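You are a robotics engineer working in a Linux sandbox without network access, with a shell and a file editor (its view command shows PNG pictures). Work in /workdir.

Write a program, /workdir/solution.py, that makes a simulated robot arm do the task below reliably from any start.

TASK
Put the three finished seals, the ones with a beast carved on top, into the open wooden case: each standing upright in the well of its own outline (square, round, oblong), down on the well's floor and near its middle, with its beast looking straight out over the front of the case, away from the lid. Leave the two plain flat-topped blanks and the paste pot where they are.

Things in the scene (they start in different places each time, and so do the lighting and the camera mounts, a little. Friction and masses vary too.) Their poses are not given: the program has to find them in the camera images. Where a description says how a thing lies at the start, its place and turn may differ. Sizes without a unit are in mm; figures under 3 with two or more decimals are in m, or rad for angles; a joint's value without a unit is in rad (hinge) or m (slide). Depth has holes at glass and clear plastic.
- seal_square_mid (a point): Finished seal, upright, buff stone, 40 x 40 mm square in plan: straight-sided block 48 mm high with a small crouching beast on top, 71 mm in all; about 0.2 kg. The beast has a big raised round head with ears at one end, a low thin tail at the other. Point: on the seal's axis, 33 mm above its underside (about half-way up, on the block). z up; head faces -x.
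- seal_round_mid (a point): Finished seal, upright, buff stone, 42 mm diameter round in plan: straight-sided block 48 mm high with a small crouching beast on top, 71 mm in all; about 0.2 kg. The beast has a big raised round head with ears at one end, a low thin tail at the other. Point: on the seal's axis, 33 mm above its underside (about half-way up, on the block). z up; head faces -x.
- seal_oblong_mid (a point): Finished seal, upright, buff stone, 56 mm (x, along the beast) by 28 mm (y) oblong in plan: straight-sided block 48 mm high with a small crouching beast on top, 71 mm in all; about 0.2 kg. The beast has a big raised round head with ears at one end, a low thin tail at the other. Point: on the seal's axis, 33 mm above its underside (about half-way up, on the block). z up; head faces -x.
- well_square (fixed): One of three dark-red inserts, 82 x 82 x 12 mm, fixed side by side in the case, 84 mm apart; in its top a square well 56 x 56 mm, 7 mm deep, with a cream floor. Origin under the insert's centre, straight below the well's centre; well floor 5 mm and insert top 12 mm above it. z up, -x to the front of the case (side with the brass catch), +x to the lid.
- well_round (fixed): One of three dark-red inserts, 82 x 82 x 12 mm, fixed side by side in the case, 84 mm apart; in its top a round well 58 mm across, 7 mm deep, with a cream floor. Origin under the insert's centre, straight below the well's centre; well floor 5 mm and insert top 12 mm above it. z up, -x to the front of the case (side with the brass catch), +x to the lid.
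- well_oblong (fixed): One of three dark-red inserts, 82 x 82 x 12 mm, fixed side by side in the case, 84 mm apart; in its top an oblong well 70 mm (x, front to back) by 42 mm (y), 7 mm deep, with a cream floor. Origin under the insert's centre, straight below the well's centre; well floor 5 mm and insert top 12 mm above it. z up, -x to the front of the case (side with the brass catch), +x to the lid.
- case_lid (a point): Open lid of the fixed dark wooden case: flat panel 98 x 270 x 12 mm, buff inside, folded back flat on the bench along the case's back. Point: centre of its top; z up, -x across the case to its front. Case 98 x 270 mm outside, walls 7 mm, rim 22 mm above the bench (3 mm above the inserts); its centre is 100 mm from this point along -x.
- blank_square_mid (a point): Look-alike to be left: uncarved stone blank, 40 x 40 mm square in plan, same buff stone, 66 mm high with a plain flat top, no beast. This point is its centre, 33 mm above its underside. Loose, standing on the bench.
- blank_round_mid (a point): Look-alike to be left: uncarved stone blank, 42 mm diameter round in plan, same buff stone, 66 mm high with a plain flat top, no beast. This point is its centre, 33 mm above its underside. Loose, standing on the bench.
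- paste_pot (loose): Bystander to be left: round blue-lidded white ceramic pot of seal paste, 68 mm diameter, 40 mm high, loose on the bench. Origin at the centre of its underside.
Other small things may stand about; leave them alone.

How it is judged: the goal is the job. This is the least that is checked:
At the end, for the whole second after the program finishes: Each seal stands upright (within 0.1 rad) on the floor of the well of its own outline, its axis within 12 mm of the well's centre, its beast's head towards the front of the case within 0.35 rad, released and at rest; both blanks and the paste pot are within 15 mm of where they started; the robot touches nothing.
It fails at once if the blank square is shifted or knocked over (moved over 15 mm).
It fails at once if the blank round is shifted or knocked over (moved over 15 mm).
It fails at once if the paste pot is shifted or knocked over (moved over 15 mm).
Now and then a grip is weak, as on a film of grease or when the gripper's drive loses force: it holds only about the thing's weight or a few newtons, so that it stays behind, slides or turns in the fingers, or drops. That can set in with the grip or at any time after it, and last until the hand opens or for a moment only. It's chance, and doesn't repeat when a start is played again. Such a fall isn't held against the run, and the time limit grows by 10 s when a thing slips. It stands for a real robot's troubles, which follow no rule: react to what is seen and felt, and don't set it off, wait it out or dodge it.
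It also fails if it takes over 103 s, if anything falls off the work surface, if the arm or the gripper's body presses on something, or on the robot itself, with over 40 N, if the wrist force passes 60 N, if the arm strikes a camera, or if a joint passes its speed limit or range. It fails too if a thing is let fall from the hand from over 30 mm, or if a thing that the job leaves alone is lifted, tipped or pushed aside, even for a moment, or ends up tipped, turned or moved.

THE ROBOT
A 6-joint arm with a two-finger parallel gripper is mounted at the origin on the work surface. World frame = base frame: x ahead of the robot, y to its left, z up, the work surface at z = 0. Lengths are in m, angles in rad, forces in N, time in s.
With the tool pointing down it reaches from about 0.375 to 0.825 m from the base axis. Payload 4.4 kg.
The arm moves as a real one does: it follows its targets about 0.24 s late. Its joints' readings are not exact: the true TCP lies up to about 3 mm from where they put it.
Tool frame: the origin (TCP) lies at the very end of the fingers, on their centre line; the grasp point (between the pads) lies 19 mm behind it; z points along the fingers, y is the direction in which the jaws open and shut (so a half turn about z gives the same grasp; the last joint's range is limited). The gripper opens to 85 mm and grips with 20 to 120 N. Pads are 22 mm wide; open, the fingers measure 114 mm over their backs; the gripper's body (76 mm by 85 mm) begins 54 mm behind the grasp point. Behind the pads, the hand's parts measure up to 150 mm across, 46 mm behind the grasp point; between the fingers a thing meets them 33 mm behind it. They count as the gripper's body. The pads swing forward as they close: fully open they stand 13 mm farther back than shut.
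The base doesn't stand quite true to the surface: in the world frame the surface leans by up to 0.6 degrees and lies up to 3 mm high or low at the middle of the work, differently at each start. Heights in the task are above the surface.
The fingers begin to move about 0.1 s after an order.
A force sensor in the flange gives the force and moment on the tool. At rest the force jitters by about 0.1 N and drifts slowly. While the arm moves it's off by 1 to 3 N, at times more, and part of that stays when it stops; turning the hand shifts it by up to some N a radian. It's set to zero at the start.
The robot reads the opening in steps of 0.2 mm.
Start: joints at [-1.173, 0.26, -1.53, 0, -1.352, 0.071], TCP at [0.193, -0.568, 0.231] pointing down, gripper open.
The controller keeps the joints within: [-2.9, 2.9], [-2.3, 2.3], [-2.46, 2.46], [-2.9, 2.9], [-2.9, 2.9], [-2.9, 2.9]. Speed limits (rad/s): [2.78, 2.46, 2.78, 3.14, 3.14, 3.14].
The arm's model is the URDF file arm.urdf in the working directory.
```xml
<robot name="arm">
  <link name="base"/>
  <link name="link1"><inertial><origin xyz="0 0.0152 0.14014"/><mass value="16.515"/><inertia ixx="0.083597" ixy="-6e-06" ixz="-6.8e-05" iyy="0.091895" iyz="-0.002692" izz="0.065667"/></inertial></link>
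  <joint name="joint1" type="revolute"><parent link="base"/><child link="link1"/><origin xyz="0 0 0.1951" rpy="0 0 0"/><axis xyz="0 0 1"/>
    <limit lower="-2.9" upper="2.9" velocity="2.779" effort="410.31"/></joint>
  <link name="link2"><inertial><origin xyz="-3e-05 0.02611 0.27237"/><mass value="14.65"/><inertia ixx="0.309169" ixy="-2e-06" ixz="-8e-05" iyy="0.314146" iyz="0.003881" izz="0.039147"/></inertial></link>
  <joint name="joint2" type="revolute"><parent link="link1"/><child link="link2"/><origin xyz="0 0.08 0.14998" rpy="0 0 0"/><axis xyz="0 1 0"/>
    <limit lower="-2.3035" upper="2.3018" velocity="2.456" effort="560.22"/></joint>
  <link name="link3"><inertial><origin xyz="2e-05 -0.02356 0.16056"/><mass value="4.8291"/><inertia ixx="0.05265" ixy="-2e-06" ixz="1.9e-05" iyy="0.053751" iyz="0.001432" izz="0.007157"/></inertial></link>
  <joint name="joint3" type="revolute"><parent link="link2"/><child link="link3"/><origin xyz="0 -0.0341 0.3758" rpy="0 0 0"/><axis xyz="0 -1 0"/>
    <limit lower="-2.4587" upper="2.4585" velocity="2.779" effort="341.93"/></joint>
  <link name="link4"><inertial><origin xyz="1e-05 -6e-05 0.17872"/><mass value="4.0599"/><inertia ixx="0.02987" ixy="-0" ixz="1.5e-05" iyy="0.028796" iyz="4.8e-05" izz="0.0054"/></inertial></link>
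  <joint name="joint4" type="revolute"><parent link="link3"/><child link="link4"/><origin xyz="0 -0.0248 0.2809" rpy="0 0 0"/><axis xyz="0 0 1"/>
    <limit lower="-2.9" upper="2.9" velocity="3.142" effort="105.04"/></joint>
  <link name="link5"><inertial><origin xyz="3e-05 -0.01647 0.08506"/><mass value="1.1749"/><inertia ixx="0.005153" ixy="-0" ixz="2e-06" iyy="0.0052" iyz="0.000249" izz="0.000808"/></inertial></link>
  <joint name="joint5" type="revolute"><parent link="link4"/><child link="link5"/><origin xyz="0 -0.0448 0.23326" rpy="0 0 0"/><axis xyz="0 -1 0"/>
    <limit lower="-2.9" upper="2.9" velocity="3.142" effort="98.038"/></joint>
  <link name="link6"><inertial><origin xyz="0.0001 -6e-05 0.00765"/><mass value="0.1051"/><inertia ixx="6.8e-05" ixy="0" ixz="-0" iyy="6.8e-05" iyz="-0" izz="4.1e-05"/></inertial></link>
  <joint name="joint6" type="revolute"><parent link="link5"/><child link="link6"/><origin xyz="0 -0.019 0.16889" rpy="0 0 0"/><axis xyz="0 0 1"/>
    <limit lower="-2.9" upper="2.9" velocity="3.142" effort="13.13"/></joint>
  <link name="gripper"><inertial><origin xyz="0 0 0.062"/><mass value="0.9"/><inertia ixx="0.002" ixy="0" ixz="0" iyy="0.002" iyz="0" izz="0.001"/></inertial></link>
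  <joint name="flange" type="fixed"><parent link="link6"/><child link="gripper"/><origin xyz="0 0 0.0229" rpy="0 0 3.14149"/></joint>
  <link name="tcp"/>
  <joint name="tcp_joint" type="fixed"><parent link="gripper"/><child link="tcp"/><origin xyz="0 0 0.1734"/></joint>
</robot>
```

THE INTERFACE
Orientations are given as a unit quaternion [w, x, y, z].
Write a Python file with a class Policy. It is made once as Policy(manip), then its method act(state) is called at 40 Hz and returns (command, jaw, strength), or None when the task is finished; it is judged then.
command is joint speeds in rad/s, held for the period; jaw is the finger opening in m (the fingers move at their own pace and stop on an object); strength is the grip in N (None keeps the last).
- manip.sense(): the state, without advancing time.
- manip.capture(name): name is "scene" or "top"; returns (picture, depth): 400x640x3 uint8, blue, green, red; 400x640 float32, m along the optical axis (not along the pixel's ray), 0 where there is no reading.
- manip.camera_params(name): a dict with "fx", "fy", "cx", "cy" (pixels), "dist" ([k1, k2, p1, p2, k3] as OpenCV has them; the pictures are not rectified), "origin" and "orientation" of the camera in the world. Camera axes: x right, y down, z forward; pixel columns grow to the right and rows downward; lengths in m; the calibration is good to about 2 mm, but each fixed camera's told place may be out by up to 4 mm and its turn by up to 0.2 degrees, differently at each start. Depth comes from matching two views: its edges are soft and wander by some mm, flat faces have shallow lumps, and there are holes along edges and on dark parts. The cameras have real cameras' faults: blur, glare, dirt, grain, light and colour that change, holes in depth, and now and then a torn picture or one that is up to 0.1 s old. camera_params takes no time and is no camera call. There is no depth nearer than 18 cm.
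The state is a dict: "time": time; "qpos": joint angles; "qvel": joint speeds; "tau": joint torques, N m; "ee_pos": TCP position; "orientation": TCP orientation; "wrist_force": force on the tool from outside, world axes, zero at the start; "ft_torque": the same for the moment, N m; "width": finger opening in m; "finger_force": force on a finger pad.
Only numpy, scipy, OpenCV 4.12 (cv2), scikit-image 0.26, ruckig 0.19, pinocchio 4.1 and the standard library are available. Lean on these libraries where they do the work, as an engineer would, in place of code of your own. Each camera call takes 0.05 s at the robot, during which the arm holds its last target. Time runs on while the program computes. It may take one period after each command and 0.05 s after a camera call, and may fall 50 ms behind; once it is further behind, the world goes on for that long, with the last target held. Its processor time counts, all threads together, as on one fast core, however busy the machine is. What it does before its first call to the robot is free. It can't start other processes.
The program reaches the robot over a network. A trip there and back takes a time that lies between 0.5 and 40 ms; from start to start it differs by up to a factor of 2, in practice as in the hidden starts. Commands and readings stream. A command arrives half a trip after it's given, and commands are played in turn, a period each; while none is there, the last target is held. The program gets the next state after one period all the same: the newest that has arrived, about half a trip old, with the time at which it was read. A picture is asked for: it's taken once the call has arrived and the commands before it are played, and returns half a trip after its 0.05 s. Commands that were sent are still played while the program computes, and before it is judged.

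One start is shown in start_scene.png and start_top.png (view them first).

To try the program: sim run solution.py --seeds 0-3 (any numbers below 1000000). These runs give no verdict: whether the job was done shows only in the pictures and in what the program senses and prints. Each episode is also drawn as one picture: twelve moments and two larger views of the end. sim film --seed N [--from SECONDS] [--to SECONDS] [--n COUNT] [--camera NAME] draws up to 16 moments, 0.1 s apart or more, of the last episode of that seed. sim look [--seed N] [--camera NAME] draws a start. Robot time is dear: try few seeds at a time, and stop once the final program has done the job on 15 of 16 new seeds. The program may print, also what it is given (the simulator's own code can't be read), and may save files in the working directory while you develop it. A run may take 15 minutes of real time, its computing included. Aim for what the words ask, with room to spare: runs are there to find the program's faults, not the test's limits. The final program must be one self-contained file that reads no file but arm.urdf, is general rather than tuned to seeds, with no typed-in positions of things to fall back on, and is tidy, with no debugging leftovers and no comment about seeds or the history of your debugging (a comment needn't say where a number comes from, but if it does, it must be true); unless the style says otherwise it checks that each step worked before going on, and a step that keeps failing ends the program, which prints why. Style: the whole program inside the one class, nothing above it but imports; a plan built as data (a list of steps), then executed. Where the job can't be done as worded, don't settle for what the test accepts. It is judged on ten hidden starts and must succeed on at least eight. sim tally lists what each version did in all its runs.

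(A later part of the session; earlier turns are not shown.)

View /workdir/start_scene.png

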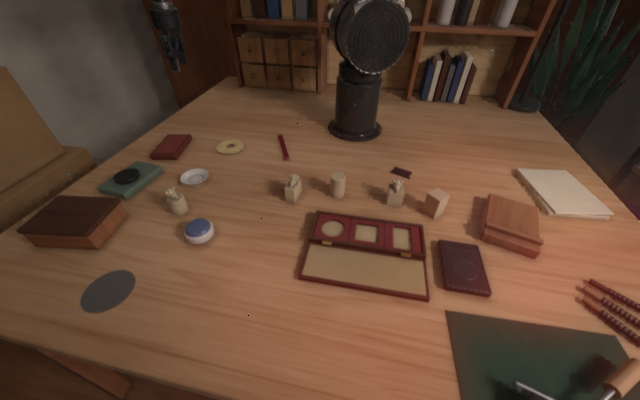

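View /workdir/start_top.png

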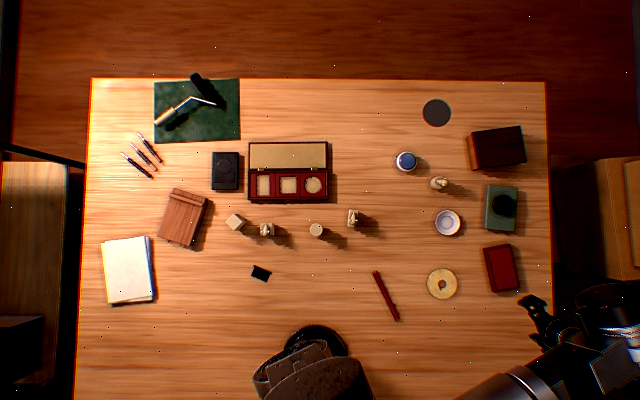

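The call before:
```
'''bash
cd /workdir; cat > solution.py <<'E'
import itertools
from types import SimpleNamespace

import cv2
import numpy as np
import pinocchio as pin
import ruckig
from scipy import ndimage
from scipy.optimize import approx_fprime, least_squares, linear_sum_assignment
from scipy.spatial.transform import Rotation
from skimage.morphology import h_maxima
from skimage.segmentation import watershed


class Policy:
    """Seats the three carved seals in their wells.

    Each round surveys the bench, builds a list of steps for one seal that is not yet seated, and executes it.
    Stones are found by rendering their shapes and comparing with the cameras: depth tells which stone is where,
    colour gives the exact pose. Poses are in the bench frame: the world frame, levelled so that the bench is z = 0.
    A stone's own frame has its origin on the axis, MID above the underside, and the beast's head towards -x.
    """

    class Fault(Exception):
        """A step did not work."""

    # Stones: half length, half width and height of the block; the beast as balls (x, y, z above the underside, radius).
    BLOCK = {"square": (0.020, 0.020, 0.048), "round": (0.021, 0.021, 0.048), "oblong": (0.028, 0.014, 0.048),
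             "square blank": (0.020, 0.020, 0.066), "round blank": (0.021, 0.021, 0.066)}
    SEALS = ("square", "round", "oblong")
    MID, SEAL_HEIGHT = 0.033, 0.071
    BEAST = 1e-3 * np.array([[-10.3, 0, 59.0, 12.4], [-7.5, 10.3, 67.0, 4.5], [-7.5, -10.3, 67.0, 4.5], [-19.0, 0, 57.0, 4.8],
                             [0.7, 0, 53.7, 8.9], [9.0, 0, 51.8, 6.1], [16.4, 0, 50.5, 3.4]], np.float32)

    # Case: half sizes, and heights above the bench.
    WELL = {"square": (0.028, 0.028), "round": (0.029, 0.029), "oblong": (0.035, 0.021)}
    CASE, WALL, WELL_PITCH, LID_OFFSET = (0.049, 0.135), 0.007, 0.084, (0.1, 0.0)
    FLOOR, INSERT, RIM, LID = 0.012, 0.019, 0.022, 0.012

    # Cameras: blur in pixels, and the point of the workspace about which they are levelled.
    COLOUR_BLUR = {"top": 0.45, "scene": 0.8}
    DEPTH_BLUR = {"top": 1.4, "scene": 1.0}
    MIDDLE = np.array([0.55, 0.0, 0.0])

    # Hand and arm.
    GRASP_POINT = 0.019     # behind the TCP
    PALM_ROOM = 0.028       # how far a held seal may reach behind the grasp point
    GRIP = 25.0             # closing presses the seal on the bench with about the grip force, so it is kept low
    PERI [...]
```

```text
0 2.25 4108 [('square', array([ 0.3866, -0.2297]), -1.77), ('round', array([0.5677, 0.2344]), -0.51), ('oblong', array([ 0.5504, -0.3905]), 0.78), ('square blank', array([0.4581, 0.2969]), 0.61), ('round blank', array([0.4566, 0.0234]), 0.0)]
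    round 0.06 score 10.8 w 0.042 0.064 0.064 tcp z 0.025 carry z 0.075 q6 0.96 bulge 0.0
    oblong 0.06 score 10.7 w 0.028 0.05 0.05 tcp z 0.025 carry z 0.115 q6 -1.34 bulge 0.08
    square 0.01 score 8.7 w 0.04 0.062 0.058 tcp z 0.025 carry z 0.075 q6 1.32 bulge 0.0
1 1.98 3960 [('square', array([0.4049, 0.1719]), -0.85), ('round', array([ 0.3645, -0.2428]), 0.99), ('oblong', array([ 0.4933, -0.0269]), 1.84), ('square blank', array([ 0.4103, -0.0247]), 1.15), ('round blank', array([0.4125, 0.0931]), 0.0)]
    square 0.05 score 10.7 w 0.04 0.062 0.062 tcp z 0.025 carry z 0.075 q6 1.34 bulge 0.08
    round 0.08 score 10.6 w 0.042 0.064 0.064 tcp z 0.025 carry z 0.115 q6 -1.48 bulge 0.08
    oblong 0.02 score 5.7 w 0.056 0.078 0.078 tcp z 0.025 carry z 0.075 q6 -0.24 bulge 0.0
2 2.19 3946 [('square', array([0.4947, 0.1239]), -0.23), ('round', array([0.4716, 0.0103]), 1.85), ('oblong', array([ 0.5593, -0.3909]), -1.32), ('square blank', array([0.4251, 0.3002]), -0.01), ('round blank', array([ 0.4648, -0.1358]), 0.0)]
    square 0.05 score 10.9 w 0.04 0.062 0.062 tcp z 0.025 carry z 0.075 q6 0.55 bulge 0.0
    oblong 0.11 score 10.8 w 0.028 0.05 0.05 tcp z 0.025 carry z 0.135 q6 -2.38 bulge 0.0
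    round 0.06 score 9.7 w 0.042 0.064 0.064 tcp z 0.025 carry z 0.075 q6 -1.25 bulge 0.0
3 1.88 3926 [('square', array([0.4711, 0.1935]), 1.6), ('round', array([0.5117, 0.0968]), 0.28), ('oblong', array([ 0.5026, -0.2276]), 0.59), ('square blank', array([ 0.4199, -0.0145]), 0.32), ('round blank', array([ 0.4437, -0.1176]), 0.0)]
    round 0.05 score 10.9 w 0.042 0.064 0.064 tcp z 0.025 carry z 0.075 q6 -0.01 bulge 0.0
    oblong 0.02 score 10.8 w 0.028 0.05 0.05 tcp z 0.025 carry z 0.075 q6 -0.95 bulge 0.0
    square 0.01 score 8.7 w 0.04 0.062 0.058 tcp z 0.025 carry z 0.075 q6 -1.12 bulge 0.0
4 1.79 3934 [('square', array([0.4267, 0.1187]), 1.62), ('round', array([0.4203, 0.2873]), 0.16), ('oblong', array([ 0.4879, -0.2439]), -1.14), ('square blank', array([ 0.4365, -0.2897]), 0.39), ('round blank', array([0.429 , 0.0337]), 0.0)]
    round 0.08 score 10.9 w 0.042 0.064 0.064 tcp z 0.025 carry z 0.075 q6 0.52 bulge 0.0
    square 0.03 score 10.7 w 0.04 0.062 0.062 tcp z 0.025 carry z 0.075 q6 -1.26 bulge 0.0
    oblong 0.08 score 5.8 w 0.056 0.078 0.078 tcp z 0.025 carry z 0.115 q6 2.33 bulge 0.08
5 2.45 3978 [('square', array([ 0.468, -0.132]), 1.26), ('round', array([0.4188, 0.1621]), -1.29), ('oblong', array([ 0.493 , -0.0159]), 0.9), ('square blank', array([ 0.4004, -0.2917]), 0.07), ('round blank', array([0.3815, 0.0935]), 0.0)]
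    oblong 0.08 score 10.7 w 0.028 0.05 0.05 tcp z 0.025 carry z 0.075 q6 -0.86 bulge 0.0
    round 0.07 score 9.7 w 0.042 0.064 0.064 tcp z 0.025 carry z 0.075 q6 -0.9 bulge 0.0
    square 0.05 score 8.6 w 0.04 0.062 0.058 tcp z 0.025 carry z 0.075 q6 -1.46 bulge 0.12
6 2.32 4054 [('square', array([ 0.4174, -0.1913]), -1.54), ('round', array([0.3955, 0.2593]), 0.16), ('oblong', array([0.4787, 0.0976]), -0.27), ('square blank', array([0.4017, 0.0198]), 1.35), ('round blank', array([ 0.4117, -0.1157]), 0.0)]
    oblong 0.08 score 10.8 w 0.028 0.05 0.05 tcp z 0.025 carry z 0.075 q6 0.56 bulge 0.0
    round 0.08 score 9.8 w 0.042 0.064 0.064 tcp z 0.025 carry z 0.075 q6 -2.13 bulge 0.08
    square 0.04 score 8.7 w 0.04 0.062 0.058 tcp z 0.025 carry z 0.115 q6 1.21 bulge 0.04
7 2.32 4038 [('square', array([ 0.4254, -0.2717]), -1.83), ('round', array([ 0.508 , -0.1137]), 1.29), ('oblong', array([0.3513, 0.3483]), -0.5), ('square blank', array([ 0.3862, -0.1669]), 0.03), ('round blank', array([0.3966, 0.1221]), 0.0)]
    round 0.08 score 10.8 w 0.042 0.064 0.064 tcp z 0.025 carry z 0.075 q6 -1.44 bulge 0.0
    oblong 0.03 score 10.7 w 0.028 0.05 0.05 tcp z 0.025 carry z 0.075 q6 -1.77 bulge 0.0
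    square 0.05 score 8.7 w 0.04 0.062 0.058 tcp z 0.025 carry z 0.115 q6 1.33 bulge 0.04
8 2.18 4047 [('square', array([ 0.5055, -0.0218]), -0.58), ('round', array([0.4512, 0.1342]), -0.36), ('oblong', array([ 0.4601, -0.1123]), 0.39), ('square blank', array([0.4501, 0.2518]), 0.04), ('round blank', array([ 0.4591, -0.2503]), 0.0)]
    oblong 0.11 score 10.9 w 0.028 0.05 0.05 tcp z 0.025 carry z 0.075 q6 2.61 bulge 0.0
    square 0.07 score 10.8 w 0.04 0.062 0.062 tcp z 0.025 carry z 0.075 q6 0.62 bulge 0.0
    round 0.07 score 9.3 w 0.042 0.064 0.064 tcp z 0.025 carry z 0.075 q6 -1.65 bulge 0.04
9 2.52 3893 [('square', array([0.4469, 0.0405]), 0.74), ('round', array([ 0.3867, -0.2982]), 1.19), ('oblong', array([ 0.4434, -0.0629]), -1.93), ('square blank', array([0.4139, 0.2706]), 1.27), ('round blank', array([ 0.5053, -0.1004]), 0.0)]
    square 0.08 score 10.8 w 0.04 0.062 0.062 tcp z 0.025 carry z 0.075 q6 -0.55 bulge 0.0
    round 0.1 score 9.7 w 0.042 0.064 0.064 tcp z 0.025 carry z 0.115 q6 0.89 bulge 0.12
    oblong 0.02 score 5.7 w 0.056 0.078 0.078 tcp z 0.025 carry z 0.075 q6 0.32 bulge 0.04
10 3.8 3972 [('square', array([0.4248, 0.0629]), 1.54), ('round', array([0.4265, 0.201 ]), -0.62), ('oblong', array([0.42  , 0.1228]), 0.58), ('square blank', array([ 0.4052, -0.2535]), 0.17), ('round blank', array([ 0.407 , -0.1258]), 0.0)]
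    square 0.06 score 10.7 w 0.04 0.062 0.062 tcp z 0.025 carry z 0.115 q6 -1.3 bulge 0.0
    oblong 0.06 score 10.8 w 0.028 0.05 0.05 tcp z 0.025 carry z 0.075 q6 -0.21 bulge 0.0
    round 0.04 score 9.8 w 0.042 0.064 0.064 tcp z 0.025 carry z 0.075 q6 0.64 bulge 0.0
11 3.31 3742 [('square', array([ 0.3865, -0.2391]), -1.34), ('round', array([0.357, 0.239]), 0.48), ('oblong', array([0.5085, 0.143 ]), -1.77), ('square blank', array([ 0.4409, -0.0005]), 1.22), ('round blank', array([ 0.4739, -0.12  ]), 0.0)]
    round 0.08 score 10.8 w 0.042 0.064 0.064 tcp z 0.025 carry z 0.075 q6 0.21 bulge 0.08
    oblong 0.03 score 10.8 w 0.028 0.05 0.05 tcp z 0.025 carry z 0.075 q6 -1.01 bulge 0.0
    square 0.04 score 8.8 w 0.04 0.062 0.058 tcp z 0.025 carry z 0.075 q6 0.88 bulge 0.08
```

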